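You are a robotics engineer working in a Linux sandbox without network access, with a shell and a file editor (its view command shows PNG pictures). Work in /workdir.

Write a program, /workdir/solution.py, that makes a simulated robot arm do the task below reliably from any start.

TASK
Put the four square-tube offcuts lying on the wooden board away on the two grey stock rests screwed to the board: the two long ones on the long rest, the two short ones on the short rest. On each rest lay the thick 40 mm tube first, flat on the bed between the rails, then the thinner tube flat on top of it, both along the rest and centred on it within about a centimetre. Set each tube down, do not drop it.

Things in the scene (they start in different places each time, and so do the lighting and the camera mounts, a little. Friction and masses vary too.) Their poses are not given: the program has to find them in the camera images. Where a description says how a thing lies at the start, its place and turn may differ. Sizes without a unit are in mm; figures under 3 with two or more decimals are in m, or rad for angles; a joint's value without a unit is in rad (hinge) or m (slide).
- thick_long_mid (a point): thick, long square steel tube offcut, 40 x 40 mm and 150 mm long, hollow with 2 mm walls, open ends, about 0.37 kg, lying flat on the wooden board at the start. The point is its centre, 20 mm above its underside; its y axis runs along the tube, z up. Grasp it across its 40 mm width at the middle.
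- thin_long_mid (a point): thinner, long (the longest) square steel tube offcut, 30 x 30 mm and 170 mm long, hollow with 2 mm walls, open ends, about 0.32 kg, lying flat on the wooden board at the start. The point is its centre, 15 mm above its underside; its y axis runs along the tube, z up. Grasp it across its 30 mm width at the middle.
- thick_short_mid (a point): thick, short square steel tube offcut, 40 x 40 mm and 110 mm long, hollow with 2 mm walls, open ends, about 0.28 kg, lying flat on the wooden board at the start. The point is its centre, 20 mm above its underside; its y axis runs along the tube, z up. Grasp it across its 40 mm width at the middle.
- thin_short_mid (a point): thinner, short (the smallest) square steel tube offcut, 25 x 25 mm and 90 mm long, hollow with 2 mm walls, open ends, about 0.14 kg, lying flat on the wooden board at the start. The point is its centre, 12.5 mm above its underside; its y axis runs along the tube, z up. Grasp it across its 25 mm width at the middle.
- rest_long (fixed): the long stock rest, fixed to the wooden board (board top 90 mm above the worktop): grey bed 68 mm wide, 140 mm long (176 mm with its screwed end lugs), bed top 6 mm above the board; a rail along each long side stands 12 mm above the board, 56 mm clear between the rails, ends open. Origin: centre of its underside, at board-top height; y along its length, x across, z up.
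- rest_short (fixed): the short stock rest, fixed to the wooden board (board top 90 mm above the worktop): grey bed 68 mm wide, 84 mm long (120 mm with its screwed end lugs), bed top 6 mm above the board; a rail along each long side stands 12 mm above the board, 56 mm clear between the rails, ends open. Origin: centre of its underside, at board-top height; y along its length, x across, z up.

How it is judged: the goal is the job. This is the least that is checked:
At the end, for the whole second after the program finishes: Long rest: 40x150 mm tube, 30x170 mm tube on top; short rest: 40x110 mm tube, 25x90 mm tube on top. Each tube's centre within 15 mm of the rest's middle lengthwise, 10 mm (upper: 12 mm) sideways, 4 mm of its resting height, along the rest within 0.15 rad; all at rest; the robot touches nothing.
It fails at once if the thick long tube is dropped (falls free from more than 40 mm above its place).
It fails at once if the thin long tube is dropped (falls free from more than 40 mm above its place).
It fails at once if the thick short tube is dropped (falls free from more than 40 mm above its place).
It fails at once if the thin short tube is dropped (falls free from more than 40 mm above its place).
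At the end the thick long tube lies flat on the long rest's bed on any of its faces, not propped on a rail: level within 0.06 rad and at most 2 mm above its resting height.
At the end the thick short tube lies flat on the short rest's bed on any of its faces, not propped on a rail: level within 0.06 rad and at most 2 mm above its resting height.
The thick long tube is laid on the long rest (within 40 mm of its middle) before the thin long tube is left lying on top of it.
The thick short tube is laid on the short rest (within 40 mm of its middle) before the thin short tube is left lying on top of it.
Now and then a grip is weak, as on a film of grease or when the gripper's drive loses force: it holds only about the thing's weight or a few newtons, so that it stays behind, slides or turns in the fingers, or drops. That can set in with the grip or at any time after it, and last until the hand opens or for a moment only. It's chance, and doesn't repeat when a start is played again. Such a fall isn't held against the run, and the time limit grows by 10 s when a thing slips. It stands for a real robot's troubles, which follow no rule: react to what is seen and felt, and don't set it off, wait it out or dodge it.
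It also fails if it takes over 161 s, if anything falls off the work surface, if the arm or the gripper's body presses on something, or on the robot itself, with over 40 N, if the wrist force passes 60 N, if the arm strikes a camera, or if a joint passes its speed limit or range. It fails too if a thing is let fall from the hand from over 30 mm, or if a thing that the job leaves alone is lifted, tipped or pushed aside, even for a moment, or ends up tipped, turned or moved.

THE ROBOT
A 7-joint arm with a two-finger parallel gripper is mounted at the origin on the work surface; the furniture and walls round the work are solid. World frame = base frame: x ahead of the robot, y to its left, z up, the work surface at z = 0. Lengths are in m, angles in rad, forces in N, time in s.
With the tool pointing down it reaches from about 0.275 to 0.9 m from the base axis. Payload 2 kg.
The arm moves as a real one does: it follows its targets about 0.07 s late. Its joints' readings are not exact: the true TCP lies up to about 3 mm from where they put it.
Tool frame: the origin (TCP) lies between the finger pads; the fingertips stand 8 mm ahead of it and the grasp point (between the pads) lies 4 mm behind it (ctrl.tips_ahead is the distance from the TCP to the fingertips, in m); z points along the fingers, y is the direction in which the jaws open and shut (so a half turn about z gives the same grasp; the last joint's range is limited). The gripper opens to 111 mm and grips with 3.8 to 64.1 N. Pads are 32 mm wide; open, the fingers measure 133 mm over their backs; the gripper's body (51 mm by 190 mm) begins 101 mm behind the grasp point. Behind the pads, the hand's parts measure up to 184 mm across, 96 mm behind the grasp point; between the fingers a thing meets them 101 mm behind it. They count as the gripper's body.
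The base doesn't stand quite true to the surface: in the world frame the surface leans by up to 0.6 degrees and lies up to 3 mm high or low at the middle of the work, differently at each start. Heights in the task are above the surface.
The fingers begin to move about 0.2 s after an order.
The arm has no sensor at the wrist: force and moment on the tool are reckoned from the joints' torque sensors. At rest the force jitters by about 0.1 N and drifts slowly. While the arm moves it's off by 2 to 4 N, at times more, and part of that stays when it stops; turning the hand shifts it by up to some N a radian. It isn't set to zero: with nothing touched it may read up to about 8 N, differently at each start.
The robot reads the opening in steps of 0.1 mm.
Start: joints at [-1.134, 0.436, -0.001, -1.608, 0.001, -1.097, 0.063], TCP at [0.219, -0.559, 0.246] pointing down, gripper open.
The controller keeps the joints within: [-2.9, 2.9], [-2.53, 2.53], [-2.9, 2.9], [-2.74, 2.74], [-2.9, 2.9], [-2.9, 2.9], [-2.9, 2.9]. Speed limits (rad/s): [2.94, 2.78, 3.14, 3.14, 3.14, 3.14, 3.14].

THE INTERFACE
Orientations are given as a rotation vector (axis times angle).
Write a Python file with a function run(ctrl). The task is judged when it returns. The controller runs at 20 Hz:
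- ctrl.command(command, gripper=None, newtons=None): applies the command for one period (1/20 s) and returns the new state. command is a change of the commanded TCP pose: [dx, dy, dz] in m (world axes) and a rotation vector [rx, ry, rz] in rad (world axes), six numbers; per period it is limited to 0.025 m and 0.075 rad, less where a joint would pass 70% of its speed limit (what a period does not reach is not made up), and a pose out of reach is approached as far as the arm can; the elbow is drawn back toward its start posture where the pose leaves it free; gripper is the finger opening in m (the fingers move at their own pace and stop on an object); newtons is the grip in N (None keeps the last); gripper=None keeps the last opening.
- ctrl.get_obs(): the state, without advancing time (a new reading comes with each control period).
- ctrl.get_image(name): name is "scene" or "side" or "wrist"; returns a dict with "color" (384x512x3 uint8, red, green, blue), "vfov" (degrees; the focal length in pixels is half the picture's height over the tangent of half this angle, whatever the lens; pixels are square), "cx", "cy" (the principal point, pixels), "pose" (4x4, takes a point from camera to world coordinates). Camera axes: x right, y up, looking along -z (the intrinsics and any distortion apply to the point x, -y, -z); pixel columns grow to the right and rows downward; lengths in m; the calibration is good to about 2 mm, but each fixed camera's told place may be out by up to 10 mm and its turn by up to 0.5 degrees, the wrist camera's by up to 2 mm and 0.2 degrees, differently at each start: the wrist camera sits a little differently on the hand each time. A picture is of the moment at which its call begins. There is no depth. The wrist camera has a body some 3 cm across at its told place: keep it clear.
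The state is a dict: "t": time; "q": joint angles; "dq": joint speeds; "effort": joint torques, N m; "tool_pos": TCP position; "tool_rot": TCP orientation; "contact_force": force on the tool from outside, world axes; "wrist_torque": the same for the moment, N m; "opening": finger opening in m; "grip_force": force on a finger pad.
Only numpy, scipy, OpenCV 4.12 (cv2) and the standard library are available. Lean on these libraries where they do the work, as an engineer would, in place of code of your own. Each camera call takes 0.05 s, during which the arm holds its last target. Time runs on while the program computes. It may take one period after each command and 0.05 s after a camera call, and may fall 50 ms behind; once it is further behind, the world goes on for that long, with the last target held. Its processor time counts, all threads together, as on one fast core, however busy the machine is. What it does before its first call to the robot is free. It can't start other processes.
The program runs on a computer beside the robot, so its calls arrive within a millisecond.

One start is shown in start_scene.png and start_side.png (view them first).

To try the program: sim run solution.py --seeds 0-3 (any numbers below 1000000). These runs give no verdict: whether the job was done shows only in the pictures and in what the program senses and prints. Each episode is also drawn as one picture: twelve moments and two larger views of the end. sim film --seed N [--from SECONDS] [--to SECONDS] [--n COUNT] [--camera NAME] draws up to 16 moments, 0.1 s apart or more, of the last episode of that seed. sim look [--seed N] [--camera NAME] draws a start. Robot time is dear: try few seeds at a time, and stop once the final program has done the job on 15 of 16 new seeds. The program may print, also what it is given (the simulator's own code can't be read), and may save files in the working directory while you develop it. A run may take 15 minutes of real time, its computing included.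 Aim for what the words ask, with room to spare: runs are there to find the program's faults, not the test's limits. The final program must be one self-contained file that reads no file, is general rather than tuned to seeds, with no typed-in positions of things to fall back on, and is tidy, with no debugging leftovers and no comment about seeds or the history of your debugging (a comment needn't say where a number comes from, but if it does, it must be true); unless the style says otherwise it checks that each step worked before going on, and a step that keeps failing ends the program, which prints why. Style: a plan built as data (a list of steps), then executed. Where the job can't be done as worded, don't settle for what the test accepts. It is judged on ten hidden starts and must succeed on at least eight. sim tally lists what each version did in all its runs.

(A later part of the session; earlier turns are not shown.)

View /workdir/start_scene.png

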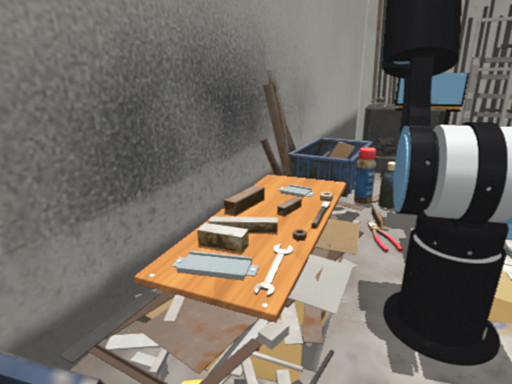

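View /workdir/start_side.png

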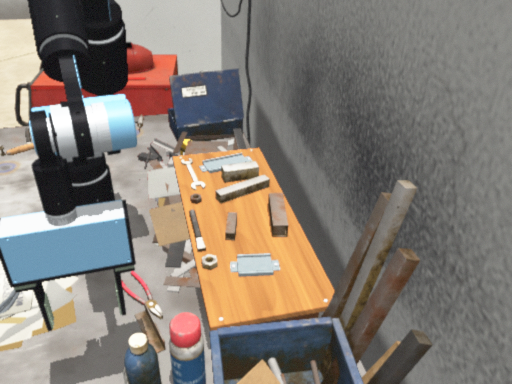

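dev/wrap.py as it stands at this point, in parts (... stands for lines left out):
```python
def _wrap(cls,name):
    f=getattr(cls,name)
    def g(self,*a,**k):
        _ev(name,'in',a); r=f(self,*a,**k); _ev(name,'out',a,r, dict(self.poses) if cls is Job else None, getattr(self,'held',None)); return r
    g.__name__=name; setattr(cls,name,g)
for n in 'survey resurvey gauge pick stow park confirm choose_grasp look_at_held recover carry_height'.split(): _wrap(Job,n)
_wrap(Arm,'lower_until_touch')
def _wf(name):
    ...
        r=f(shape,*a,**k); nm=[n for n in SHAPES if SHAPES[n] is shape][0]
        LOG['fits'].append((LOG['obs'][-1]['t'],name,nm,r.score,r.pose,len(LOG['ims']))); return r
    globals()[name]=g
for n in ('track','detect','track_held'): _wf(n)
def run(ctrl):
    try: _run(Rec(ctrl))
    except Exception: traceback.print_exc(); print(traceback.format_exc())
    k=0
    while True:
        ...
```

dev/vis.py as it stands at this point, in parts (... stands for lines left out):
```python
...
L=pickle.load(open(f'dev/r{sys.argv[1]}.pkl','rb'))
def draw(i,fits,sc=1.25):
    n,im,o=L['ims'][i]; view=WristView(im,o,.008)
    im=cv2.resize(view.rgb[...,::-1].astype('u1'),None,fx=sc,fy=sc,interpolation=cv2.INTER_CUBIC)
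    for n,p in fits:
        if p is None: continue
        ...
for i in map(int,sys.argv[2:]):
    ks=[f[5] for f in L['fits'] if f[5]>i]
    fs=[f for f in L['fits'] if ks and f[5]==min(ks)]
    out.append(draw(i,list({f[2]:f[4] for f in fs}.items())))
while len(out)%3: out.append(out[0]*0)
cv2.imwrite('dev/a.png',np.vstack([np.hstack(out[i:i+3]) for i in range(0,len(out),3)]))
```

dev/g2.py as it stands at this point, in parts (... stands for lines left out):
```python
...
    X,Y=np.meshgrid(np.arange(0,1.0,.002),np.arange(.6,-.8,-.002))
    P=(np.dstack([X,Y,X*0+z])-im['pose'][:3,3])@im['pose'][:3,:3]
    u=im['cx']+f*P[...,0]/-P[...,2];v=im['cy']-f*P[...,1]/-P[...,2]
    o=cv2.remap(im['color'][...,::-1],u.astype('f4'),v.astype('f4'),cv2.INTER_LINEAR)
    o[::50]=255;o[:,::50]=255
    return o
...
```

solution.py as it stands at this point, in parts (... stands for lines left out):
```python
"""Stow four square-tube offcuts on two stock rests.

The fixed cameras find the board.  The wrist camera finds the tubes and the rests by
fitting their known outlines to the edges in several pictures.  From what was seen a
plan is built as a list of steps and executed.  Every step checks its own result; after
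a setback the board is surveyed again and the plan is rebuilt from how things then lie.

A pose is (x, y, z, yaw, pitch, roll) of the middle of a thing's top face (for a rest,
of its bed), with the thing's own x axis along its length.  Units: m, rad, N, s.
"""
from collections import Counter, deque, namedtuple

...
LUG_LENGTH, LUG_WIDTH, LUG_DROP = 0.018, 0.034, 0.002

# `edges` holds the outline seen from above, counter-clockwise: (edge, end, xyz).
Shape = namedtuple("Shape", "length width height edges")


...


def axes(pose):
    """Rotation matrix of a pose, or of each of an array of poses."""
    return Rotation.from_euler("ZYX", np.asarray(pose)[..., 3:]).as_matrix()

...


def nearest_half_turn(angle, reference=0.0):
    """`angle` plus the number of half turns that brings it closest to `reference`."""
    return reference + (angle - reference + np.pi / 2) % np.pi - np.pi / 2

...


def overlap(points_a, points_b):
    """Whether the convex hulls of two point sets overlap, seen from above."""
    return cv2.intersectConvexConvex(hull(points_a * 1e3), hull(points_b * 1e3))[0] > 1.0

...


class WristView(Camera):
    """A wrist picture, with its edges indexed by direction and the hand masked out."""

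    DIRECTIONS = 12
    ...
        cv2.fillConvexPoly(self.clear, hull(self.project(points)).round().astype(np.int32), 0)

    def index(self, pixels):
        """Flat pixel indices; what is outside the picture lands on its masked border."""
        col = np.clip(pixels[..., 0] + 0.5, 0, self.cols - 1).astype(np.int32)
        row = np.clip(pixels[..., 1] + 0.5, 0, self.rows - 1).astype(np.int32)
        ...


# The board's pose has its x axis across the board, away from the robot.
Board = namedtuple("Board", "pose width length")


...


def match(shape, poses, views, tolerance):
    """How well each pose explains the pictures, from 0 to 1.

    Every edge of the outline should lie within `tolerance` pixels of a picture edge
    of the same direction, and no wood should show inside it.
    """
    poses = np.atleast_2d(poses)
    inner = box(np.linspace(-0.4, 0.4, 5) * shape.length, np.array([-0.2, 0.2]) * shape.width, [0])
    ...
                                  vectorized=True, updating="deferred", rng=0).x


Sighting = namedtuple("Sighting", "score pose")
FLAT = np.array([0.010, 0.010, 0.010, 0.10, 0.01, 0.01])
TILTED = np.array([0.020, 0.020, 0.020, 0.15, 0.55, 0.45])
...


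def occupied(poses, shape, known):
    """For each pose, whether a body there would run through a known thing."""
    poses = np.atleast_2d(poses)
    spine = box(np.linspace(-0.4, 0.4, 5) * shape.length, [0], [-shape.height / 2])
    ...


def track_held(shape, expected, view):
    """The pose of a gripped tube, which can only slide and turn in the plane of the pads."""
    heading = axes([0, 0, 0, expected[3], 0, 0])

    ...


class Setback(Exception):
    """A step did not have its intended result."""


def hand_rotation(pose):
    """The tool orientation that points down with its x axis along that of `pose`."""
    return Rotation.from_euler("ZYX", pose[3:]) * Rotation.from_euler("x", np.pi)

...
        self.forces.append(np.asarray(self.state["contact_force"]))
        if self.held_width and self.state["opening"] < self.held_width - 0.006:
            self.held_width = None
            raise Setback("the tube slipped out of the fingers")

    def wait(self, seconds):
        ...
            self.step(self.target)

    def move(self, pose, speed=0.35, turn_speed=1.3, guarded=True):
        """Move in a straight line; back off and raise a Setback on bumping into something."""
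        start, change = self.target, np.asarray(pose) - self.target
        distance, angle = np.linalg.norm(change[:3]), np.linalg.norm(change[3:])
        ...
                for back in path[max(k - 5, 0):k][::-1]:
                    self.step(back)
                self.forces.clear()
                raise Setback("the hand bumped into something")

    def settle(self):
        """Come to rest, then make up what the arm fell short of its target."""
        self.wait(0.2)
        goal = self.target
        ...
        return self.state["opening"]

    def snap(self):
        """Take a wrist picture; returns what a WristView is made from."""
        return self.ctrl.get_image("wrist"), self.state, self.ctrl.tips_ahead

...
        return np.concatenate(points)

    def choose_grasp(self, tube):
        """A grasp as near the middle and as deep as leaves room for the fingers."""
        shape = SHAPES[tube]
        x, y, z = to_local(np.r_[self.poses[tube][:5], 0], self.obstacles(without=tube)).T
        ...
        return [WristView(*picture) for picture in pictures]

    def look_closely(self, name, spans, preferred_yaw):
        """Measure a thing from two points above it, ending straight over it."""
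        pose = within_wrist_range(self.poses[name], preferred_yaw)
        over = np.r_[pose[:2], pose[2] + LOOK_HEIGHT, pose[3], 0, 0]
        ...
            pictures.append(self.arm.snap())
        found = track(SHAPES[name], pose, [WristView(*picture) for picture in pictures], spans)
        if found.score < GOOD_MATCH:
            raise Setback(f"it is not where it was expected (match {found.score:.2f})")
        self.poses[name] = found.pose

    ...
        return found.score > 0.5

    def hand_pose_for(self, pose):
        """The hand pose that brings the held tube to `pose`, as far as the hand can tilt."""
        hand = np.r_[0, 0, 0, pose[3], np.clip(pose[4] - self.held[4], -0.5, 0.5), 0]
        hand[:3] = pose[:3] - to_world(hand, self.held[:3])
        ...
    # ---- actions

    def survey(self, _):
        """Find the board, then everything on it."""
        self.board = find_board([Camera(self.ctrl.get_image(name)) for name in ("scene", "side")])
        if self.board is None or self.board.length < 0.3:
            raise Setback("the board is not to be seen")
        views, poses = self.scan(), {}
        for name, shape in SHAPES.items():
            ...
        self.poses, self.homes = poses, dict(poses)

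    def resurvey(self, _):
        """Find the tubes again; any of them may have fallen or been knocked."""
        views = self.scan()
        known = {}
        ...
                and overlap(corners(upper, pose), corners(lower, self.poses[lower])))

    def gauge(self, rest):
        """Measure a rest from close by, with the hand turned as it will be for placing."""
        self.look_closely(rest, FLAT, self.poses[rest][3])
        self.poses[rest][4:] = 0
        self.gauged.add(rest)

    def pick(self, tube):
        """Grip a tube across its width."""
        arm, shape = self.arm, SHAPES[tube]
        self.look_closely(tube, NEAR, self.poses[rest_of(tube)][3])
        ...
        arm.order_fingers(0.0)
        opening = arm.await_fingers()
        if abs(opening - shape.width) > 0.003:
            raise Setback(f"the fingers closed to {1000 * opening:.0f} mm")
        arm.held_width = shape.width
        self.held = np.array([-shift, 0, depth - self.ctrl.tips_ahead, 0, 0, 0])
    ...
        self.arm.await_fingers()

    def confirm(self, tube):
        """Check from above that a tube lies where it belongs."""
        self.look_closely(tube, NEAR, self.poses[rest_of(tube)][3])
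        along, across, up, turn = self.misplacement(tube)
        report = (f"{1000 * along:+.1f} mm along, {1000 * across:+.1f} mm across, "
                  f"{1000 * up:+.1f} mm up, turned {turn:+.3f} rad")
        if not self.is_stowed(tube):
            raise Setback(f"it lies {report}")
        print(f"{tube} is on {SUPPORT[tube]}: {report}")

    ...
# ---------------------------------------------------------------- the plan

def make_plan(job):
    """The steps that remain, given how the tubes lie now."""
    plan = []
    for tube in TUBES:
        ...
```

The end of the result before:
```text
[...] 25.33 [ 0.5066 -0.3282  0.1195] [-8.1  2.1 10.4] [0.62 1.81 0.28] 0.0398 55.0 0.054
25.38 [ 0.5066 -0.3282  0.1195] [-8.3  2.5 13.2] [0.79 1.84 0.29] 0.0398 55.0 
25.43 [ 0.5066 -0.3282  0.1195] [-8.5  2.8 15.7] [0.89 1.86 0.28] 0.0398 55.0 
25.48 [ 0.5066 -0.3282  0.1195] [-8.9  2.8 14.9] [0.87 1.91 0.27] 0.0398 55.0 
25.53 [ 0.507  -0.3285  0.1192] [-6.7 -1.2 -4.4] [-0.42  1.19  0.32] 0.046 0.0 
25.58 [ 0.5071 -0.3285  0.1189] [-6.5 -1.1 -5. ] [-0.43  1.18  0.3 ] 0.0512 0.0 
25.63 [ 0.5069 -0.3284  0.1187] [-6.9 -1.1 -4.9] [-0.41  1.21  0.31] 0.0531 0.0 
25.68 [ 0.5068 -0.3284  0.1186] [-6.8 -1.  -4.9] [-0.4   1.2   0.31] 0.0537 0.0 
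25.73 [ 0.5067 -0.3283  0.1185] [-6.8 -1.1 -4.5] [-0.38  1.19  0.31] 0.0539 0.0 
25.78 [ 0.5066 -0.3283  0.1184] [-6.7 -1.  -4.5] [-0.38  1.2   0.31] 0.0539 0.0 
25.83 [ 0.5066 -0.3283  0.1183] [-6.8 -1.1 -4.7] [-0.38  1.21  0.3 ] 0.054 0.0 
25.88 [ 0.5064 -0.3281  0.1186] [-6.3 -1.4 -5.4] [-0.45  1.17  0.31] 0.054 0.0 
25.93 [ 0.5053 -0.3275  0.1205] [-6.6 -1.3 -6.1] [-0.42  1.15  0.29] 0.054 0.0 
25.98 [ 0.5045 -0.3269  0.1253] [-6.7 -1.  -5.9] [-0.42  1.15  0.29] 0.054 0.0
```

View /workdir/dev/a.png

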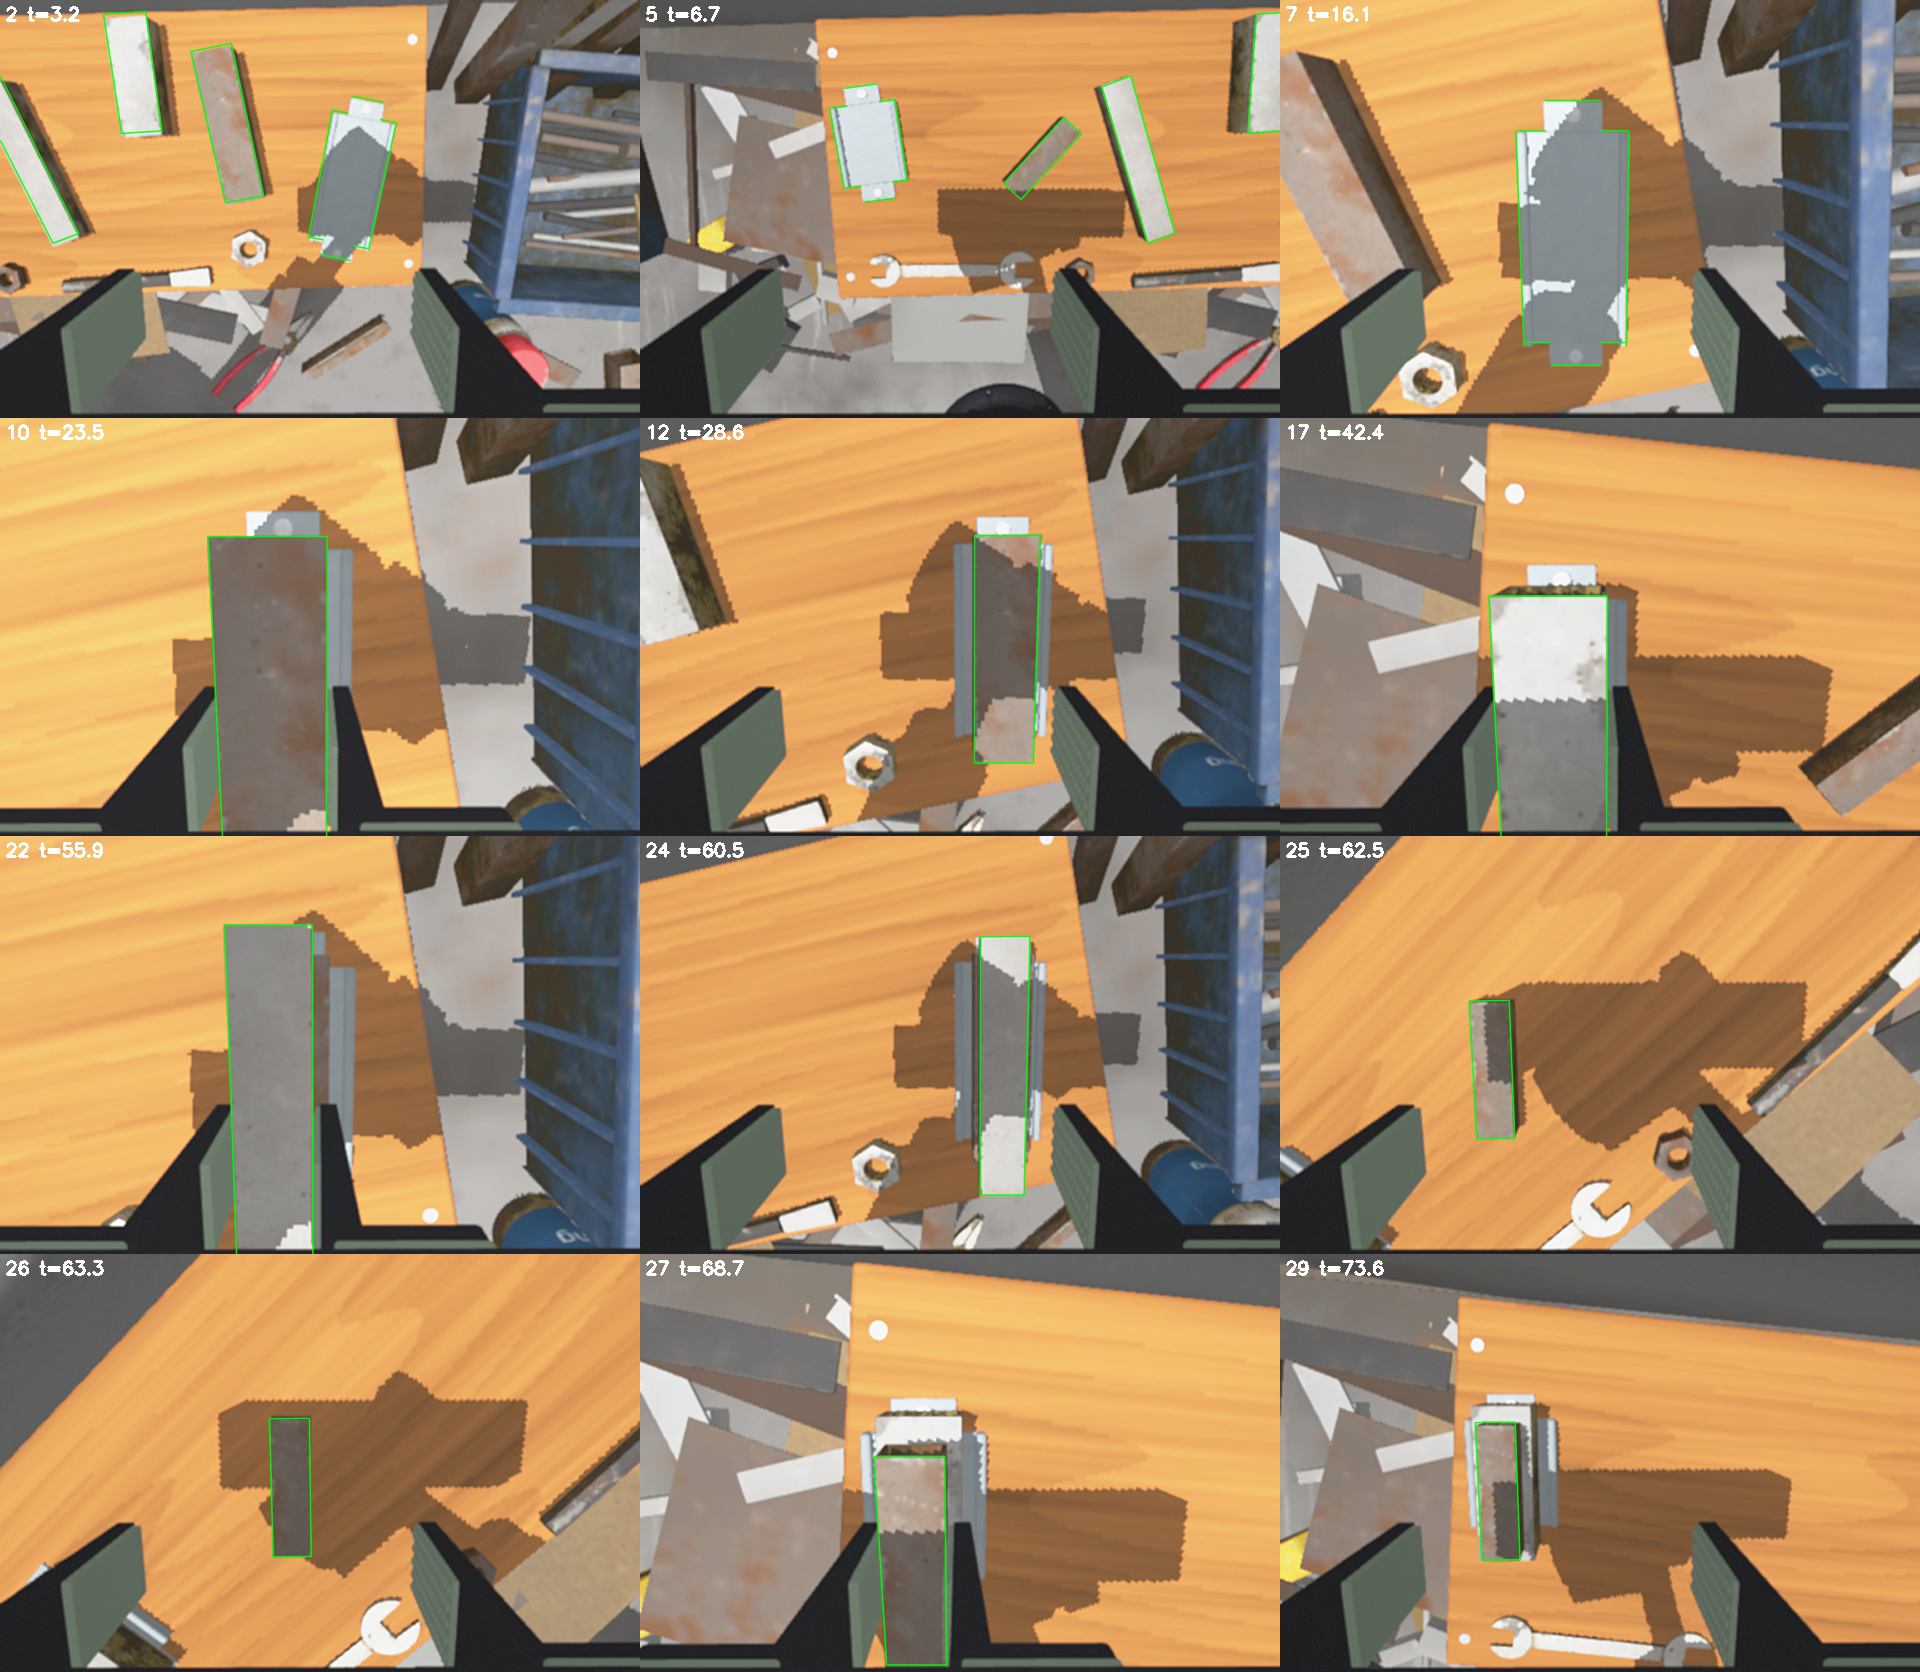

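```bash
cd /workdir; cat > solution.py <<'E'
"""Stow four square-tube offcuts on two stock rests.

The fixed cameras find the board.  The wrist camera finds the tubes and the rests by
fitting their known outlines to the edges in several pictures.  From what was seen a
plan is built as a list of steps and executed.  Every step checks its own result; after
a setback the board is surveyed again and the plan is rebuilt from how things then lie.

A pose is (x, y, z, yaw, pitch, roll) of the middle of a thing's top face (for a rest,
of its bed), with the thing's own x axis along its length.  Units: m, rad, N, s.
"""
from collections import Counter, deque, namedtuple

import cv2
import numpy as np
from scipy.optimize import differential_evolution, least_squares
from scipy.spatial.transform import Rotation

cv2.setNumThreads(1)

# ---------------------------------------------------------------- the things

BOARD_TOP = 0.090
RAIL_RISE = 0.006       # rail top above the bed
RAIL_GAP = 0.056
LUG_LENGTH, LUG_WIDTH, LUG_DROP = 0.018, 0.034, 0.002
CLUTTER_HEIGHT = 0.022  # assumed for anything else on the board
FINGER_WIDTH, FINGER_THICKNESS, FULL_OPENING = 0.032, 0.011, 0.111

# `edges` holds the outline seen from above, counter-clockwise, indexed (edge, end, xyz).
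Shape = namedtuple("Shape", "length width height edges")
# The board's pose has its x axis across the board, away from the robot.
Board = namedtuple("Board", "pose width length")


def tube_shape(length, width):
    x, y = length / 2, width / 2
    outline = np.array([[x, -y, 0], [x, y, 0], [-x, y, 0], [-x, -y, 0]])
    return Shape(length, width, width, np.stack([outline, np.roll(outline, -1, 0)], 1))


def rest_shape(bed_length, width=0.068, bed_height=0.006):
    x, y, tip, lug = bed_length / 2, width / 2, bed_length / 2 + LUG_LENGTH, LUG_WIDTH / 2
    half = np.array([[[x, -y, 0], [x, -lug, 0]],
                     [[tip, -lug, -LUG_DROP], [tip, lug, -LUG_DROP]],
                     [[x, lug, 0], [x, y, 0]],
                     [[x, y, RAIL_RISE], [-x, y, RAIL_RISE]]])
    return Shape(2 * tip, width, bed_height, np.concatenate([half, half * [-1, -1, 1]]))


SHAPES = {
    "rest_long": rest_shape(0.140),
    "rest_short": rest_shape(0.084),
    "thick_long": tube_shape(0.150, 0.040),
    "thin_long": tube_shape(0.170, 0.030),
    "thick_short": tube_shape(0.110, 0.040),
    "thin_short": tube_shape(0.090, 0.025),
}
RESTS = ("rest_long", "rest_short")
# Each tube and what it goes on, in the order of work.
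SUPPORT = {"thick_long": "rest_long", "thick_short": "rest_short",
           "thin_long": "thick_long", "thin_short": "thick_short"}
TUBES = tuple(SUPPORT)


def rest_of(name):
    return name if name in RESTS else rest_of(SUPPORT[name])


class Setback(Exception):
    """A step did not have its intended result."""


# ---------------------------------------------------------------- geometry

def axes(pose):
    """Rotation matrix of a pose, or of each of an array of poses."""
    return Rotation.from_euler("ZYX", np.asarray(pose)[..., 3:]).as_matrix()


def to_world(pose, points):
    """Points given in a pose's frame (or in each of an array of poses), in the world."""
    origin = pose[:3] if pose.ndim == 1 else pose[:, None, :3]
    return np.asarray(points) @ axes(pose).swapaxes(-1, -2) + origin


def to_local(pose, points):
    return (np.asarray(points) - pose[:3]) @ axes(pose)


def level(pose):
    return np.r_[pose[:4], 0, 0]


def raised(pose, height):
    return pose + [0, 0, height, 0, 0, 0]


def without_slight_tilt(shape, pose):
    """The pose with any tilt removed that is too small to tell from a fitting error."""
    real = np.abs(pose[4:]) > [0.010 / shape.length, 0.1]
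    return np.r_[pose[:4], pose[4:] * real]


def nearest_half_turn(angle, reference=0.0):
    """`angle` plus the number of half turns that brings it closest to `reference`."""
    return reference + (angle - reference + np.pi / 2) % np.pi - np.pi / 2


def grid(xs, ys, zs):
    return np.stack(np.meshgrid(xs, ys, zs), -1).reshape(-1, 3).astype(float)


def corners(shape, pose):
    return to_world(pose, grid([-0.5, 0.5], [-0.5, 0.5], [-1, 0]) * shape[:3])


def hull(points):
    return cv2.convexHull(np.ascontiguousarray(points[:, :2], np.float32))


def overlap(points_a, points_b):
    """Whether the convex hulls of two point sets overlap, seen from above."""
    return cv2.intersectConvexConvex(hull(points_a * 1e3), hull(points_b * 1e3))[0] > 1.0


def lies_on(upper, lower, poses):
    return (poses[upper][2] - SHAPES[upper].height > poses[lower][2] - SHAPES[lower].height + 0.009
            and overlap(corners(SHAPES[upper], poses[upper]), corners(SHAPES[lower], poses[lower])))


def top_surface(name, pose):
    """Points a few millimetres apart on top of a tube or a rest."""
    shape = SHAPES[name]
    top = grid(np.linspace(-0.5, 0.5, 45), np.linspace(-0.5, 0.5, 18), [0]) * shape[:3]
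    if name in RESTS:
        x, y, _ = np.abs(top).T
        top[y > RAIL_GAP / 2 - 0.003, 2] = RAIL_RISE
        top = top[(x < shape.length / 2 - LUG_LENGTH) | (y < LUG_WIDTH / 2)]
    return to_world(pose, top)


def board_cells(board, cell):
    return to_world(board.pose, grid(np.arange(-board.width / 2, board.width / 2, cell),
                                     np.arange(-board.length / 2, board.length / 2, cell), [0]))


# ---------------------------------------------------------------- pictures

class View:
    """A picture with its pinhole calibration and a mask of where it shows wood."""

    def __init__(self, image):
        smooth = cv2.GaussianBlur(image["color"].astype(np.float32), (0, 0), 0.6)
        self.rows, self.cols = smooth.shape[:2]
        self.focal = self.rows / 2 / np.tan(np.radians(image["vfov"]) / 2)
        self.centre = np.array([image["cx"], image["cy"]])
        pose = np.asarray(image["pose"])
        self.position, self.axes = pose[:3, 3], pose[:3, :3] * [1, -1, -1]
        # The wood is much more orange than any metal, in light and shadow alike.
        red, green, blue = cv2.split(smooth)
        self.orange = (red - blue) / (red + 12)
        self.brightness = np.sqrt(smooth.mean(2) / 255)
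        woodlike = (self.orange > 0.45) & (green > 0.35 * red) & (green < 0.9 * red)
        typical = np.median(self.orange[woodlike]) if woodlike.any() else 1.0
        self.wood = (self.orange > 0.82 * typical) & (green > 0.35 * red)

    def project(self, points):
        p = (points - self.position) @ self.axes
        return self.centre + self.focal * p[..., :2] / np.maximum(p[..., 2:], 0.01)


class WristView(View):
    """A wrist picture, with its edges indexed by direction and the hand masked out."""

    DIRECTIONS = 12
    STEPS_PER_PIXEL = 8

    def __init__(self, image, state, tips_ahead):
        super().__init__(image)
        tool, gap = Rotation.from_rotvec(state["tool_rot"]), state["opening"] / 2
        hand = [grid(np.array([-1, 1]) * (FINGER_WIDTH / 2 + 0.002),
                     side * np.array([gap - 0.002, gap + FINGER_THICKNESS + 0.004]),
                     [-0.105, tips_ahead + 0.002]) for side in (-1, 1)]
        hand.append(grid([-0.027, 0.027], [-0.095, 0.095], [-0.135, -0.100]))
        self.clear = self.outside([tool.apply(part) + state["tool_pos"] for part in hand])

        # Steps in brightness with wood on both sides are only shadows and grain.
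        near_metal = cv2.dilate((~self.wood).astype(np.uint8), np.ones((3, 3), np.uint8))
        self.gradient = [np.dstack([cv2.Sobel(channel, cv2.CV_32F, *order, scale=1 / 8) * near_metal
                                    for channel in (self.orange, 1.5 * self.brightness)])
                         for order in ((1, 0), (0, 1))]
        dx, dy = ((4000 * g).astype(np.int16)[..., [0, 1, 1]].copy() for g in self.gradient)
        rows, cols = np.nonzero(cv2.Canny(dx, dy, 60, 110, L2gradient=True))
        gx, gy = (g[rows, cols] for g in self.gradient)
        tangent = 0.5 * np.arctan2(2 * (gx * gy).sum(1), (gx * gx - gy * gy).sum(1)) + np.pi / 2
        self.distance = np.empty((self.DIRECTIONS, self.rows, self.cols), np.uint8)
        for k in range(self.DIRECTIONS):
            along = np.abs(nearest_half_turn(tangent - k * np.pi / self.DIRECTIONS)) < 0.3
            blank = np.ones((self.rows, self.cols), np.uint8)
            blank[rows[along], cols[along]] = 0
            distance = cv2.distanceTransform(blank, cv2.DIST_L2, 3) * self.STEPS_PER_PIXEL
            self.distance[k] = np.minimum(distance, 255)

    def outside(self, bodies, margin=0):
        """Mask of the pixels clear of the border and of convex bodies, given by corners."""
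        mask = np.pad(np.ones((self.rows - 4, self.cols - 4), np.uint8), 2)
        for body in bodies:
            cv2.fillConvexPoly(mask, hull(self.project(body)).round().astype(np.int32), 0)
        return cv2.erode(mask, np.ones((2 * margin + 1,) * 2, np.uint8)) > 0

    def index(self, pixels):
        """Flat pixel indices; what is outside the picture lands on its masked border."""
        col = np.clip(pixels[..., 0] + 0.5, 0, self.cols - 1).astype(np.int32)
        row = np.clip(pixels[..., 1] + 0.5, 0, self.rows - 1).astype(np.int32)
        return row * self.cols + col


def find_board(views, cell=0.004):
    """The rectangle round the wood that all the views agree on."""
    span = np.arange(-1.0, 1.0, cell)
    x, y = np.meshgrid(span, span)
    plane = np.dstack([x, y, np.full_like(x, BOARD_TOP)])
    wood = np.ones(x.shape, np.uint8)
    for view in views:
        wood &= cv2.remap(view.wood.astype(np.uint8), view.project(plane).astype(np.float32),
                          None, cv2.INTER_NEAREST)
    wood = cv2.morphologyEx(wood, cv2.MORPH_OPEN, np.ones((3, 3), np.uint8))
    wood = cv2.morphologyEx(wood, cv2.MORPH_CLOSE, np.ones((31, 31), np.uint8))
    outlines = cv2.findContours(wood, cv2.RETR_EXTERNAL, cv2.CHAIN_APPROX_SIMPLE)[0]
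    largest = max(outlines, key=cv2.contourArea, default=None)
    if largest is None or cv2.contourArea(largest) * cell ** 2 < 0.05:
        raise Setback("the board is not to be seen")
    centre, size, degrees = cv2.minAreaRect(largest)
    x, y = span[0] + cell * np.array(centre)
    across = np.radians(degrees) + (np.pi / 2 if size[0] > size[1] else 0.0)
    yaw = nearest_half_turn(across, np.arctan2(y, x))
    return Board(np.array([x, y, BOARD_TOP, yaw, 0, 0]), cell * min(size), cell * max(size))


def find_clutter(views, board, poses):
    """Points on top of whatever else lies on the board."""
    cells = board_cells(board, 0.003)
    things = [corners(SHAPES[name], pose) for name, pose in poses.items()]
    seen, bare = np.zeros(len(cells), bool), np.zeros(len(cells), bool)
    for view in views:
        at = view.index(view.project(cells))
        visible = (view.clear & view.outside(things, margin=4)).ravel()[at]
        seen |= visible
        bare |= visible & view.wood.ravel()[at]
    wood = hull(cells[bare])
    covered = [p for p in cells[seen & ~bare] if cv2.pointPolygonTest(wood, p[:2], True) > 0.005]
    return np.reshape(covered, (-1, 3)) + [0, 0, CLUTTER_HEIGHT]


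# ---------------------------------------------------------------- fitting outlines

Sighting = namedtuple("Sighting", "score pose")
WEAK_MATCH, SURE_MATCH = 0.55, 0.75
# How far to search, in each value of a pose.
FLAT = np.array([0.010, 0.010, 0.010, 0.10, 0.004, 0.004])
LEANING = np.array([0.010, 0.010, 0.010, 0.10, 0.10, 0.10])
ANYHOW = np.array([0.020, 0.020, 0.020, 0.15, 0.55, 0.45])


def match(shape, poses, views, tolerance):
    """How well each pose explains the pictures, from 0 to 1.

    Every edge of the outline should lie within `tolerance` pixels of a picture edge
    of the same direction, and no wood should show inside it.
    """
    poses, count = np.atleast_2d(poses), len(shape.edges)
    inner = grid(np.linspace(-0.4, 0.4, 5), [-0.2, 0.2], [0]) * shape[:3]
    points = to_world(poses, np.concatenate([shape.edges.reshape(-1, 3), inner]))
    fractions = np.linspace(0.1, 0.9, 6)[:, None]
    credit = np.exp(-0.5 * (np.arange(256) / WristView.STEPS_PER_PIXEL / tolerance) ** 2)
    # What no picture shows counts as a middling match.
    support, seen = np.full((len(poses), count), 0.5), np.ones((len(poses), count))
    metal, inside = np.full(len(poses), 0.5), np.ones(len(poses))
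    for view in views:
        pixels = view.project(points)
        start, end = pixels[:, 0:2 * count:2], pixels[:, 1:2 * count:2]
        run = end - start
        direction = np.rint(np.arctan2(run[..., 1], run[..., 0]) * view.DIRECTIONS / np.pi)
        layer = (direction.astype(int) % view.DIRECTIONS)[..., None] * view.clear.size
        at = view.index(start[:, :, None] + fractions * run[:, :, None])
        visible = view.clear.ravel()[at]
        support += (credit[view.distance.ravel()[layer + at]] * visible).sum(2)
        seen += visible.sum(2)
        at = view.index(pixels[:, 2 * count:])
        visible = view.clear.ravel()[at]
        metal += (visible & ~view.wood.ravel()[at]).sum(1)
        inside += visible.sum(1)
    weight = np.sqrt(np.linalg.norm(shape.edges[:, 1] - shape.edges[:, 0], axis=1))
    return np.exp(np.log(0.1 + 0.9 * support / seen) @ weight / weight.sum()) * (metal / inside) ** 2


def edge_points(shape, pose, view, reach):
    """Points on the visible edges, the picture's edge beside each, and that edge's normal."""
    eye = to_local(pose, view.position)
    bottoms = [np.c_[edge[:, :2], [-shape.height] * 2] for edge in shape.edges
               if np.cross(edge[1] - edge[0], [0, 0, 1]) @ (eye - edge[0]) > 0]
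    local, tangent = [], []
    for start, end in [*shape.edges, *bottoms]:
        length = np.linalg.norm(end - start)
        fractions = np.linspace(0.003, length - 0.003, max(int(length / 0.005), 5)) / length
        local.append(start + fractions[:, None] * (end - start))
        run = np.diff(view.project(to_world(pose, [start, end])), axis=0)
        tangent.append(np.repeat(run / np.linalg.norm(run), len(fractions), 0))
    local, normal = np.concatenate(local), np.concatenate(tangent)[:, ::-1] * [1, -1]
    offsets = np.arange(-reach, reach + 0.01, 0.25)
    line = view.project(to_world(pose, local))[:, None] + offsets[:, None] * normal[:, None]
    gx, gy = (cv2.remap(g, line.astype(np.float32), None, cv2.INTER_CUBIC) for g in view.gradient)
    strength = np.linalg.norm(gx * normal[:, :1, None] + gy * normal[:, 1:, None], axis=2)
    middle, peak = strength[:, 1:-1], np.zeros_like(strength)
    peak[:, 1:-1] = middle * (middle >= strength[:, :-2]) * (middle > strength[:, 2:])
    best = np.arange(len(local)), np.argmax(np.sqrt(peak) * np.exp(-(offsets / reach) ** 2), axis=1)
    good = (peak[best] > 0.015) & view.clear.ravel()[view.index(line)].all(1)
    return local[good], line[best][good], normal[good]


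def polish(shape, pose, views, spread):
    """Sub-pixel fit of the outline; `spread` is the prior doubt in each value of the pose.

    Each picture may also shift by a pixel or so, as the joint readings are not exact.
    """
    prior, step = pose, np.zeros(6 + 2 * len(views))

    def residuals(step, found):
        trial, shifts = prior + step[:6] * spread, step[6:].reshape(-1, 2)
        turn = axes(trial).T
        return np.concatenate([step] + [
            ((view.project(local @ turn + trial[:3]) + shift - pixel) * normal).sum(1)
            for view, shift, (local, pixel, normal) in zip(views, shifts, found)])

    for reach in (3.5, 2.5, 2.5):
        found = [edge_points(shape, pose, view, reach) for view in views]
        step = least_squares(residuals, step, args=(found,), loss="soft_l1", f_scale=0.7, max_nfev=8).x
        pose = prior + step[:6] * spread
    return Sighting(match(shape, pose, views, 1.5)[0], pose)


def evolve(score, spans):
    """The offsets within +-`spans` that maximise a vectorised score; small ones win ties."""
    def cost(units):
        return 0.005 * (units ** 2).sum(0) - score(units.T * spans)

    return spans * differential_evolution(
        cost, [(-1, 1)] * len(spans), x0=np.zeros(len(spans)), popsize=10, maxiter=35, tol=0.003,
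        recombination=0.9, mutation=(0.4, 0.9), polish=False, vectorized=True,
        updating="deferred", rng=0).x


def track(shape, pose, views, spans):
    """The best fit within +-`spans` of `pose`."""
    offsets = evolve(lambda offsets: match(shape, pose + offsets, views, 2.5), spans)
    return polish(shape, pose + offsets, views, spans / 2)


def track_held(shape, expected, view):
    """The pose of a gripped tube, which can only slide and turn in the plane of the pads."""
    freedom = np.zeros((4, 6))
    freedom[:3, :3], freedom[3, 4] = axes(level(expected)).T, 1
    best = Sighting(0.0, expected)
    for spans in np.array([[0.004, 0.004, 0.004, 0.01], [0.020, 0.004, 0.025, 0.35],
                           [0.040, 0.004, 0.030, 0.90]]):
        offsets = evolve(lambda offsets: match(shape, expected + offsets @ freedom, [view], 3.0), spans)
        spread = np.array([0.004, 0.004, 0.004, 0.01, min(spans[3] / 2, 0.05), 0.002])
        found = polish(shape, expected + offsets @ freedom, [view], spread)
        if found.score > best.score + 0.04:
            best = found
    return best


def occupied(shape, poses, known):
    """For each pose, whether a body there would run through a known thing."""
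    spine = to_world(np.atleast_2d(poses), grid(np.linspace(-0.4, 0.4, 5), [0], [-0.5]) * shape[:3])
    clash = np.zeros(len(spine), bool)
    for name, pose in known.items():
        other, (x, y, z) = SHAPES[name], to_local(pose, spine).T
        clash |= ((np.abs(x) < other.length / 2) & (np.abs(y) < other.width / 2)
                  & (z < 0.006) & (z > -other.height - 0.010)).any(0)
    return clash


def detect(name, views, board, known, lifts, spans, tries):
    """Search the whole board for a thing whose underside is about one of `lifts` above it."""
    shape = SHAPES[name]
    tops = np.concatenate([board_cells(board, 0.006) + [0, 0, lift + shape.height] for lift in lifts])
    for offset in grid([-0.2, 0.2], [-0.2, 0.2], [0]) * shape.width:
        for view in views:
            tops = tops[~(view.wood & view.clear).ravel()[view.index(view.project(tops + offset))]]
    poses = np.concatenate([np.c_[tops, np.tile([yaw, 0, 0], (len(tops), 1))]
                            for yaw in np.arange(0, np.pi, 0.1)])
    if len(poses):
        poses = poses[~occupied(shape, poses, known)]
    best = Sighting(0.0, None)
    if len(poses):
        scores = match(shape, poses, views, 5.0)
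        for _ in range(tries):
            start = poses[np.argmax(scores)]
            scores[(np.linalg.norm(poses[:, :3] - start[:3], axis=1) < 0.018)
                   & (np.abs(nearest_half_turn(poses[:, 3] - start[3])) < 0.25)] = 0
            found = track(shape, start, views, spans)
            if found.score > best.score and not occupied(shape, found.pose, known)[0]:
                best = found
    if best.score < WEAK_MATCH:
        raise Setback(f"{name} was not found on the board (best match {best.score:.2f})")
    return without_slight_tilt(shape, best.pose)


# ---------------------------------------------------------------- the arm

PERIOD = 0.05
ACCELERATION = 1.2
GRIP_FORCE = 50.0
BUMP_FORCE = 18.0
TOUCH_FORCE = 6.0
WRIST_TURN = 2.3        # how far the hand may turn from facing straight outward
MAX_TILT = 0.5


def tool_rotation(pose):
    """The tool orientation that points down with its x axis along that of `pose`."""
    return Rotation.from_euler("ZYX", pose[3:]) * Rotation.from_euler("x", np.pi)


def within_wrist_range(pose, preferred_yaw):
    """The same pose, turned end for end if that suits the preferred yaw or the wrist."""
    outward = np.arctan2(pose[1], pose[0])
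    yaw = nearest_half_turn(pose[3], preferred_yaw)
    if abs(yaw - outward) > WRIST_TURN:
        yaw = nearest_half_turn(yaw, outward)
    return np.r_[pose[:3], yaw, np.sign(np.cos(yaw - pose[3])) * pose[4:]]


class Arm:
    """Smooth, force-guarded moves.  `target` is the commanded pose of the TCP."""

    def __init__(self, ctrl):
        self.ctrl = ctrl
        self.state = ctrl.get_obs()
        self.target = self.measured_pose()
        self.held_width = None
        self.forces = deque(maxlen=8)

    def measured_pose(self):
        upright = Rotation.from_rotvec(self.state["tool_rot"]) * Rotation.from_euler("x", np.pi)
        return np.r_[self.state["tool_pos"], upright.as_euler("ZYX")]

    def step(self, pose, **gripper):
        """Command `pose` for one period, and notice if a held tube has gone."""
        turn = (tool_rotation(pose) * tool_rotation(self.target).inv()).as_rotvec()
        self.state = self.ctrl.command(np.r_[pose[:3] - self.target[:3], turn], **gripper)
        self.target = np.array(pose)
        self.forces.append(np.asarray(self.state["contact_force"]))
        if self.held_width and self.state["opening"] < self.held_width - 0.006:
            self.held_width = None
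            raise Setback("the tube slipped out of the fingers")

    def wait(self, seconds):
        for _ in range(round(seconds / PERIOD)):
            self.step(self.target)

    def move(self, pose, speed=0.35, turn_speed=1.3):
        """Move in a straight line; back off and raise a Setback on bumping into something."""
        change = pose - self.target
        distance, angle = np.linalg.norm(change[:3]), np.linalg.norm(change[3:])
        seconds = max(np.pi / 2 * max(distance / speed, angle / turn_speed),
                      np.pi * np.sqrt(distance / 2 / ACCELERATION), 0.8 * np.sqrt(angle))
        phases = np.linspace(0, np.pi, int(seconds / PERIOD) + 2)
        path = self.target + (0.5 - 0.5 * np.cos(phases))[:, None] * change
        self.forces.clear()
        for k in range(1, len(path)):
            self.step(path[k])
            if np.linalg.norm(self.forces[-1] - self.forces[0]) > BUMP_FORCE:
                for back in path[max(k - 5, 0):k][::-1]:
                    self.step(back)
                raise Setback("the hand bumped into something")

    def rise_to(self, z, speed=0.35):
        if z > self.target[2]:
            self.move(raised(self.target, z - self.target[2]), speed)

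    def settle(self):
        """Come to rest, then make up what the arm fell short of its target."""
        goal = self.target
        for _ in range(3):
            self.wait(0.35)
            actual = self.measured_pose()
            actual[3] = nearest_half_turn(actual[3], goal[3])
            if np.linalg.norm((goal - actual)[:3]) < 0.003 and np.abs(goal - actual)[3:].max() < 0.02:
                return
            self.target = actual
            self.move(goal)
        raise Setback("the arm cannot reach there")

    def lower_until_touch(self, lowest, speed):
        """Creep down as far as `lowest`; whether something was felt on the way."""
        pushes = [self.state["contact_force"][2]]
        while self.target[2] > lowest + 1e-6:
            self.step(raised(self.target, -min(speed * PERIOD, self.target[2] - lowest)))
            pushes.append(self.state["contact_force"][2])
            if pushes[-1] - np.median(pushes) > TOUCH_FORCE:
                # The target runs ahead of the arm; take that lead back to ease the pressure.
                self.step(raised(self.target, 0.08 * speed))
                return True
        return False

    def order_fingers(self, opening):
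        self.held_width = None
        self.step(self.target, gripper=min(opening, FULL_OPENING), newtons=GRIP_FORCE)

    def set_fingers(self, opening):
        """Move the fingers and wait for them to stop; returns the opening they reached."""
        self.order_fingers(opening)
        self.wait(0.25)
        for _ in range(30):
            before = self.state["opening"]
            self.wait(0.1)
            if abs(self.state["opening"] - before) < 0.0005:
                break
        return self.state["opening"]

    def snap(self):
        """Take a wrist picture; returns what a WristView is made from."""
        return self.ctrl.get_image("wrist"), self.state, self.ctrl.tips_ahead


# ---------------------------------------------------------------- the steps

SURVEY_HEIGHT = 0.36    # of the TCP above the board
TRAVEL_HEIGHT = 0.14    # likewise, at least, for the empty hand
LOOK_HEIGHT = 0.125     # of the TCP above the thing looked at
LOOK_BASELINE = 0.05
CARRY_CLEARANCE = 0.025

# Along the tube from its middle; fingertips below its top; gap at each pad;
# height above its top from which the fingers must come down slowly.
Grasp = namedtuple("Grasp", "shift depth clearance approach")


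class Job:
    """What is known about the board, and the actions that a plan is made of."""

    def __init__(self, ctrl):
        self.ctrl, self.arm = ctrl, Arm(ctrl)
        self.board = None
        self.clutter = None
        self.poses = {}         # latest pose of each tube and rest
        self.homes = {}         # where each tube lay at first
        self.gauged = set()     # rests measured from close by
        self.stowed = set()     # tubes seen from close by to lie where they belong
        self.handled = None     # the tube gripped last
        self.held = None        # its pose relative to the hand
        self.carry_top = None   # the height at which its top face travels

    # ---- reasoning about what was seen

    def goal(self, tube, onto):
        """Where a tube is to lie: centred on its rest, or where it first lay on the board."""
        if onto == "board":
            return self.homes[tube]
        rest, shape = self.poses[rest_of(tube)], SHAPES[tube]
        return raised(rest, shape.height + (0 if onto in RESTS else SHAPES[onto].height))

    def misplacement(self, tube):
        """A tube's offset (along, across, up) and turn from where it belongs."""
        goal, pose = self.goal(tube, SUPPORT[tube]), self.poses[tube]
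        return np.r_[to_local(goal, pose[:3]), nearest_half_turn(pose[3] - goal[3])]

    def is_in_place(self, tube):
        along, across, up, turn = np.abs(self.misplacement(tube))
        shape = SHAPES[tube]
        play = (RAIL_GAP - shape.width) / 2 - 0.001 if SUPPORT[tube] in RESTS else 0.010
        return (along < 0.008 and across < 0.006 and up < 0.008 and turn < 0.08
                and across + turn * shape.length / 2 < play and not self.poses[tube][4:].any())

    def in_the_way(self, tube):
        """The other tubes that lie on this one or on its place."""
        place = corners(SHAPES[tube], self.goal(tube, SUPPORT[tube]))
        return [other for other in reversed(TUBES) if other not in (tube, SUPPORT[tube])
                and (lies_on(other, tube, self.poses)
                     or overlap(corners(SHAPES[other], self.poses[other]), place))]

    def obstacles(self, without):
        """Points on top of everything on the board but one tube."""
        return np.concatenate([self.clutter] + [top_surface(name, pose)
                                                for name, pose in self.poses.items() if name != without])

    def choose_grasp(self, tube):
        """A grasp as near the middle and as deep as leaves room for the fingers."""
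        shape = SHAPES[tube]
        x, y, z = to_local(np.r_[self.poses[tube][:5], 0], self.obstacles(without=tube)).T
        gap = np.abs(y) - shape.width / 2
        deepest, furthest = min(shape.height - 0.007, 0.026), shape.length / 2 - 0.005
        options = []
        for shift in np.linspace(-furthest, furthest, 17):
            abreast = np.abs(x - shift) < FINGER_WIDTH / 2 + 0.004
            approach = z[abreast & (gap < 0.03)].max(initial=0.0) + 0.012
            for depth in np.arange(deepest, 0.011, -0.003):
                room = gap[abreast & (z > -depth - 0.004)].min(initial=1.0)
                clearance = min((room - FINGER_THICKNESS) / 2, 0.010)
                cost = abs(shift) + 1.5 * (deepest - depth) + 15 * max(0.005 - clearance, 0)
                options.append((clearance < 0, cost, Grasp(shift, depth, clearance, approach)))
        blocked, _, grasp = min(options)
        if blocked:
            raise Setback("there is no room for the fingers beside it")
        return grasp

    def carry_height(self, tube, start, end):
        """The height of a tube's top at which it clears everything between two poses."""
        shape, points = SHAPES[tube], self.obstacles(without=tube)
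        highest = max(start[2], end[2]) - shape.height
        for pose in np.linspace(start, end, 40):
            x, y, _ = np.abs(to_local(level(pose), points)).T
            beneath = (x < shape.length / 2 + 0.015) & (y < shape.width / 2 + 0.025)
            highest = points[beneath, 2].max(initial=highest)
        return highest + CARRY_CLEARANCE + shape.height + abs(np.sin(start[4])) * shape.length / 2

    def hand_pose_for(self, pose):
        """The hand pose that brings the held tube to `pose`, as far as the hand can tilt."""
        hand = np.r_[0, 0, 0, pose[3], np.clip(pose[4] - self.held[4], -MAX_TILT, MAX_TILT), 0]
        hand[:3] = pose[:3] - to_world(hand, self.held[:3])
        return hand

    # ---- looking

    def views_from(self, stations):
        """Wrist views from each of these poses in turn, with the hand empty and open."""
        arm, pictures = self.arm, []
        arm.rise_to(BOARD_TOP + TRAVEL_HEIGHT)
        arm.order_fingers(FULL_OPENING)
        for station in stations:
            arm.move(station)
            arm.wait(0.2)
            pictures.append(arm.snap())
        return [WristView(*picture) for picture in pictures]

    def scan(self):
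        """Views from high above, along the whole board, beginning at the nearer end."""
        spots = grid([-0.025], np.linspace(-0.33, 0.33, 4) * self.board.length, [SURVEY_HEIGHT])
        if to_local(self.board.pose, self.arm.target[:3])[1] > 0:
            spots = spots[::-1]
        return self.views_from([np.r_[p, self.board.pose[3:]] for p in to_world(self.board.pose, spots)])

    def look_closely(self, name):
        """Measure a thing from two points above it, ending straight over it."""
        shape = SHAPES[name]
        pose = within_wrist_range(self.poses[name], self.poses[rest_of(name)][3])
        over = raised(level(pose), LOOK_HEIGHT)
        inward = np.copysign(LOOK_BASELINE, to_local(over, self.board.pose[:3])[1])
        aside = np.r_[to_world(over, [0, inward, 0]), over[3:]]
        found = track(shape, pose, self.views_from([aside, over]), LEANING if pose[4:].any() else FLAT)
        if found.score < WEAK_MATCH:
            raise Setback(f"it is not where it was expected (match {found.score:.2f})")
        self.poses[name] = without_slight_tilt(shape, found.pose)

    def look_at_held(self, tube):
        """Update where the tube sits in the hand; returns how far its ends have moved."""
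        shape, hand, before = SHAPES[tube], self.arm.measured_pose(), self.held
        expected = np.r_[to_world(hand, before[:3]), hand[3:] + before[3:]]
        found = track_held(shape, expected, WristView(*self.arm.snap()))
        if found.score < 0.45:
            raise Setback(f"it cannot be made out in the hand (match {found.score:.2f})")
        self.held = without_slight_tilt(shape, np.r_[to_local(hand, found.pose[:3]),
                                                     0, found.pose[4] - hand[4], 0])
        return np.linalg.norm(corners(shape, self.held) - corners(shape, before), axis=1).max()

    # ---- actions

    def survey(self):
        """Find the board, then everything on it."""
        self.board = find_board([View(self.ctrl.get_image(name)) for name in ("scene", "side")])
        self.arm.rise_to(BOARD_TOP + SURVEY_HEIGHT)
        views, poses = self.scan(), {}
        for name in SHAPES:
            pose = detect(name, views, self.board, poses, [0], FLAT, tries=3)
            poses[name] = within_wrist_range(pose, self.board.pose[3])
        self.clutter = find_clutter(views, self.board, poses)
        self.poses, self.homes = poses, dict(poses)

    def resurvey(self):
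        """Find the tubes again; any of them may have fallen or been knocked."""
        views, known, covered = self.scan(), {}, set()
        for tube in TUBES:
            found = track(SHAPES[tube], self.poses[tube], views, FLAT)
            if found.score > SURE_MATCH:
                known[tube] = without_slight_tilt(SHAPES[tube], found.pose)
        while missing := [tube for tube in TUBES if tube not in known]:
            hidden = [tube for tube in missing if tube != self.handled
                      and any(lies_on(other, tube, {**self.poses, **known}) for other in known)]
            if hidden:
                covered.add(hidden[0])
                known[hidden[0]] = self.poses[hidden[0]]
            else:
                tube = self.handled if self.handled in missing else missing[-1]
                known[tube] = detect(tube, views, self.board, known, [0.003, 0.022, 0.044], ANYHOW, tries=10)
        # An earlier, closer measurement stands unless the tube has plainly moved.
        for tube, pose in known.items():
            old = self.poses[tube]
            if (np.linalg.norm(pose[:2] - old[:2]) > 0.006 or abs(pose[2] - old[2]) > 0.008
                    or abs(nearest_half_turn(pose[3] - old[3])) > 0.04 or pose[4:].any()):
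                self.poses[tube] = pose
                self.stowed.discard(tube)
        for upper, lower in SUPPORT.items():
            if lower in covered and not self.is_in_place(upper):
                self.stowed.discard(lower)
            if lower in TUBES and lower not in self.stowed:
                self.stowed.discard(upper)

    def gauge(self, rest):
        """Measure a rest from close by, with the hand turned as it will be for placing."""
        self.look_closely(rest)
        self.gauged.add(rest)

    def pick(self, tube):
        """Grip a tube across its width."""
        arm, shape = self.arm, SHAPES[tube]
        self.look_closely(tube)
        pose, grasp = self.poses[tube], self.choose_grasp(tube)
        # The sides of a tube that is propped up along one edge lean out by this much.
        lean = np.sin(pose[5]) * grasp.depth
        grip = np.r_[pose[:4], np.clip(pose[4], -MAX_TILT, MAX_TILT), 0]
        grip[:3] = to_world(grip, [grasp.shift, lean / 2, self.ctrl.tips_ahead - grasp.depth])
        arm.set_fingers(shape.width + 2 * max(grasp.clearance, 0.002) + abs(lean))
        arm.move(raised(grip, grasp.depth + grasp.approach), speed=0.2)
        arm.settle()
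        if arm.lower_until_touch(grip[2], speed=0.025) and arm.target[2] > grip[2] + grasp.depth - 0.011:
            raise Setback("the fingers came down on something")
        self.handled = tube
        self.stowed.discard(tube)
        opening = arm.set_fingers(0.0)
        if abs(opening - shape.width) > 0.004:
            raise Setback(f"the fingers closed to {1000 * opening:.0f} mm")
        if arm.state["grip_force"] < GRIP_FORCE / 2:
            raise Setback(f"the grip is only {arm.state['grip_force']:.0f} N")
        arm.held_width = shape.width
        hand = arm.measured_pose()
        self.held = np.r_[to_local(hand, pose[:3]) * [1, 0, 1], 0, pose[4] - grip[4], 0]

    def lift(self, tube, onto):
        """Raise the tube to carrying height and see that it came along squarely."""
        start = self.poses[tube]
        self.carry_top = self.carry_height(tube, start, self.goal(tube, onto))
        self.arm.rise_to(self.arm.target[2] + self.carry_top - start[2], speed=0.15)
        self.arm.wait(0.1)
        moved = self.look_at_held(tube)
        if moved > 0.012:
            raise Setback(f"it shifted {1000 * moved:.0f} mm in the fingers")

    def carry(self, tube, onto):
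        """Take the tube over its place, allowing for any shift in the fingers."""
        goal = self.goal(tube, onto)
        self.arm.move(self.hand_pose_for(raised(goal, self.carry_top - goal[2])), speed=0.25, turn_speed=1.0)
        self.arm.settle()
        self.look_at_held(tube)

    def set_down(self, tube, onto):
        """Lower the tube until it touches, and let go."""
        arm, goal = self.arm, self.goal(tube, onto)
        final = self.hand_pose_for(goal)
        arm.move(raised(final, max(arm.target[2] - final[2], 0.015)), speed=0.1)
        arm.move(raised(final, min(arm.target[2] - final[2], 0.030)), speed=0.12)
        arm.wait(0.15)
        touched = (arm.lower_until_touch(final[2] + 0.005, speed=0.022)
                   or arm.lower_until_touch(final[2] - 0.008, speed=0.010))
        self.poses[tube] = goal
        self.release()
        if not touched:
            raise Setback("no touch was felt on setting it down")

    def confirm(self, tube):
        """Check from above that a tube lies where it belongs."""
        self.look_closely(tube)
        along, across, up, turn = self.misplacement(tube)
        report = (f"{1000 * along:+.1f} mm along, {1000 * across:+.1f} mm across, "
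                  f"{1000 * up:+.1f} mm up, turned {turn:+.3f} rad")
        if not self.is_in_place(tube):
            raise Setback(f"it lies {report}")
        self.stowed.add(tube)
        print(f"{self.arm.state['t']:5.1f} s  {tube} is on {SUPPORT[tube]}: {report}")

    def release(self):
        self.arm.set_fingers(self.arm.state["opening"] + 0.012)

    def empty_hand(self):
        """After a setback: put down whatever is still held, and let go of it."""
        arm = self.arm
        try:
            if arm.held_width:
                arm.wait(0.2)
                arm.lower_until_touch(BOARD_TOP, speed=0.02)
        except Setback as setback:
            print(f"{arm.state['t']:5.1f} s  {setback}")
        if arm.state["grip_force"] > 0 or arm.held_width:
            self.release()


# ---------------------------------------------------------------- the plan

MAX_SETBACKS = 4        # for any one step

Step = namedtuple("Step", "action args", defaults=[()])


def transfer(tube, onto):
    return [Step("pick", (tube,))] + [Step(action, (tube, onto)) for action in ("lift", "carry", "set_down")]


def make_plan(job):
    """The steps that remain, given how the tubes lie now."""
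    plan, moved = [], set()
    for tube, support in SUPPORT.items():
        if tube in job.stowed:
            continue
        for other in job.in_the_way(tube):
            if other not in moved:
                plan += transfer(other, "board")
                moved.add(other)
        if support in RESTS and support not in job.gauged:
            plan.append(Step("gauge", (support,)))
        if tube in moved or not job.is_in_place(tube):
            plan += transfer(tube, support)
            moved.add(tube)
        plan.append(Step("confirm", (tube,)))
    return plan


def run(ctrl):
    job, setbacks = Job(ctrl), Counter()
    plan = deque([Step("survey")])
    while plan:
        step = plan.popleft()
        try:
            getattr(job, step.action)(*step.args)
        except Setback as setback:
            name = f"{step.action}({', '.join(step.args)})"
            print(f"{job.arm.state['t']:5.1f} s  {name} failed: {setback}")
            job.empty_hand()
            setbacks[step] += 1
            if setbacks[step] == MAX_SETBACKS:
                print(f"Giving up: {name} failed {MAX_SETBACKS} times, last because {setback}.")
                return
            plan = deque([Step("resurvey" if job.poses else "survey")])
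        else:
            if step.action in ("survey", "resurvey"):
                plan = deque(make_plan(job))
    print(f"{job.arm.state['t']:5.1f} s  all four tubes are stowed")
E
python3 - <<'E'
s=open('dev/wrap.py').read()
s=s.replace("survey resurvey gauge pick stow park confirm choose_grasp look_at_held recover carry_height","survey resurvey gauge pick lift carry set_down confirm choose_grasp look_at_held empty_hand")
s=s.replace("('track','detect','track_held')","('track','track_held')")
s=s.replace("traceback.print_exc(); ","")
s=s.replace("r, dict(self.poses)","r, dict(self.poses,clutter=self.clutter,board=tuple(self.board))")
s=s.replace("_ev(name,'out',a,r,","_ev(name,'out',a,tuple(r) if isinstance(r,tuple) else r,")
open('dev/wrap.py','w').write(s)
s=open('dev/vis.py').read()
s=s.replace("view.rgb[...,::-1].astype('u1')","im['color'][...,::-1]").replace("list({f[2]:f[4] for f in fs}.items())","list({f[2]:f[4] for f in sorted(fs,key=lambda f:f[3])}.items())")
open('dev/vis.py','w').write(s)
E
for s in $(seq 100 123); do sim look --seed $s --camera scene; sim look --seed $s --camera side; done > dev/looks.txt; head -4 dev/looks.txt
```

```text
picture: /workdir/pics/look_4.png
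picture: /workdir/pics/look_5.png
picture: /workdir/pics/look_6.png
picture: /workdir/pics/look_7.png
```

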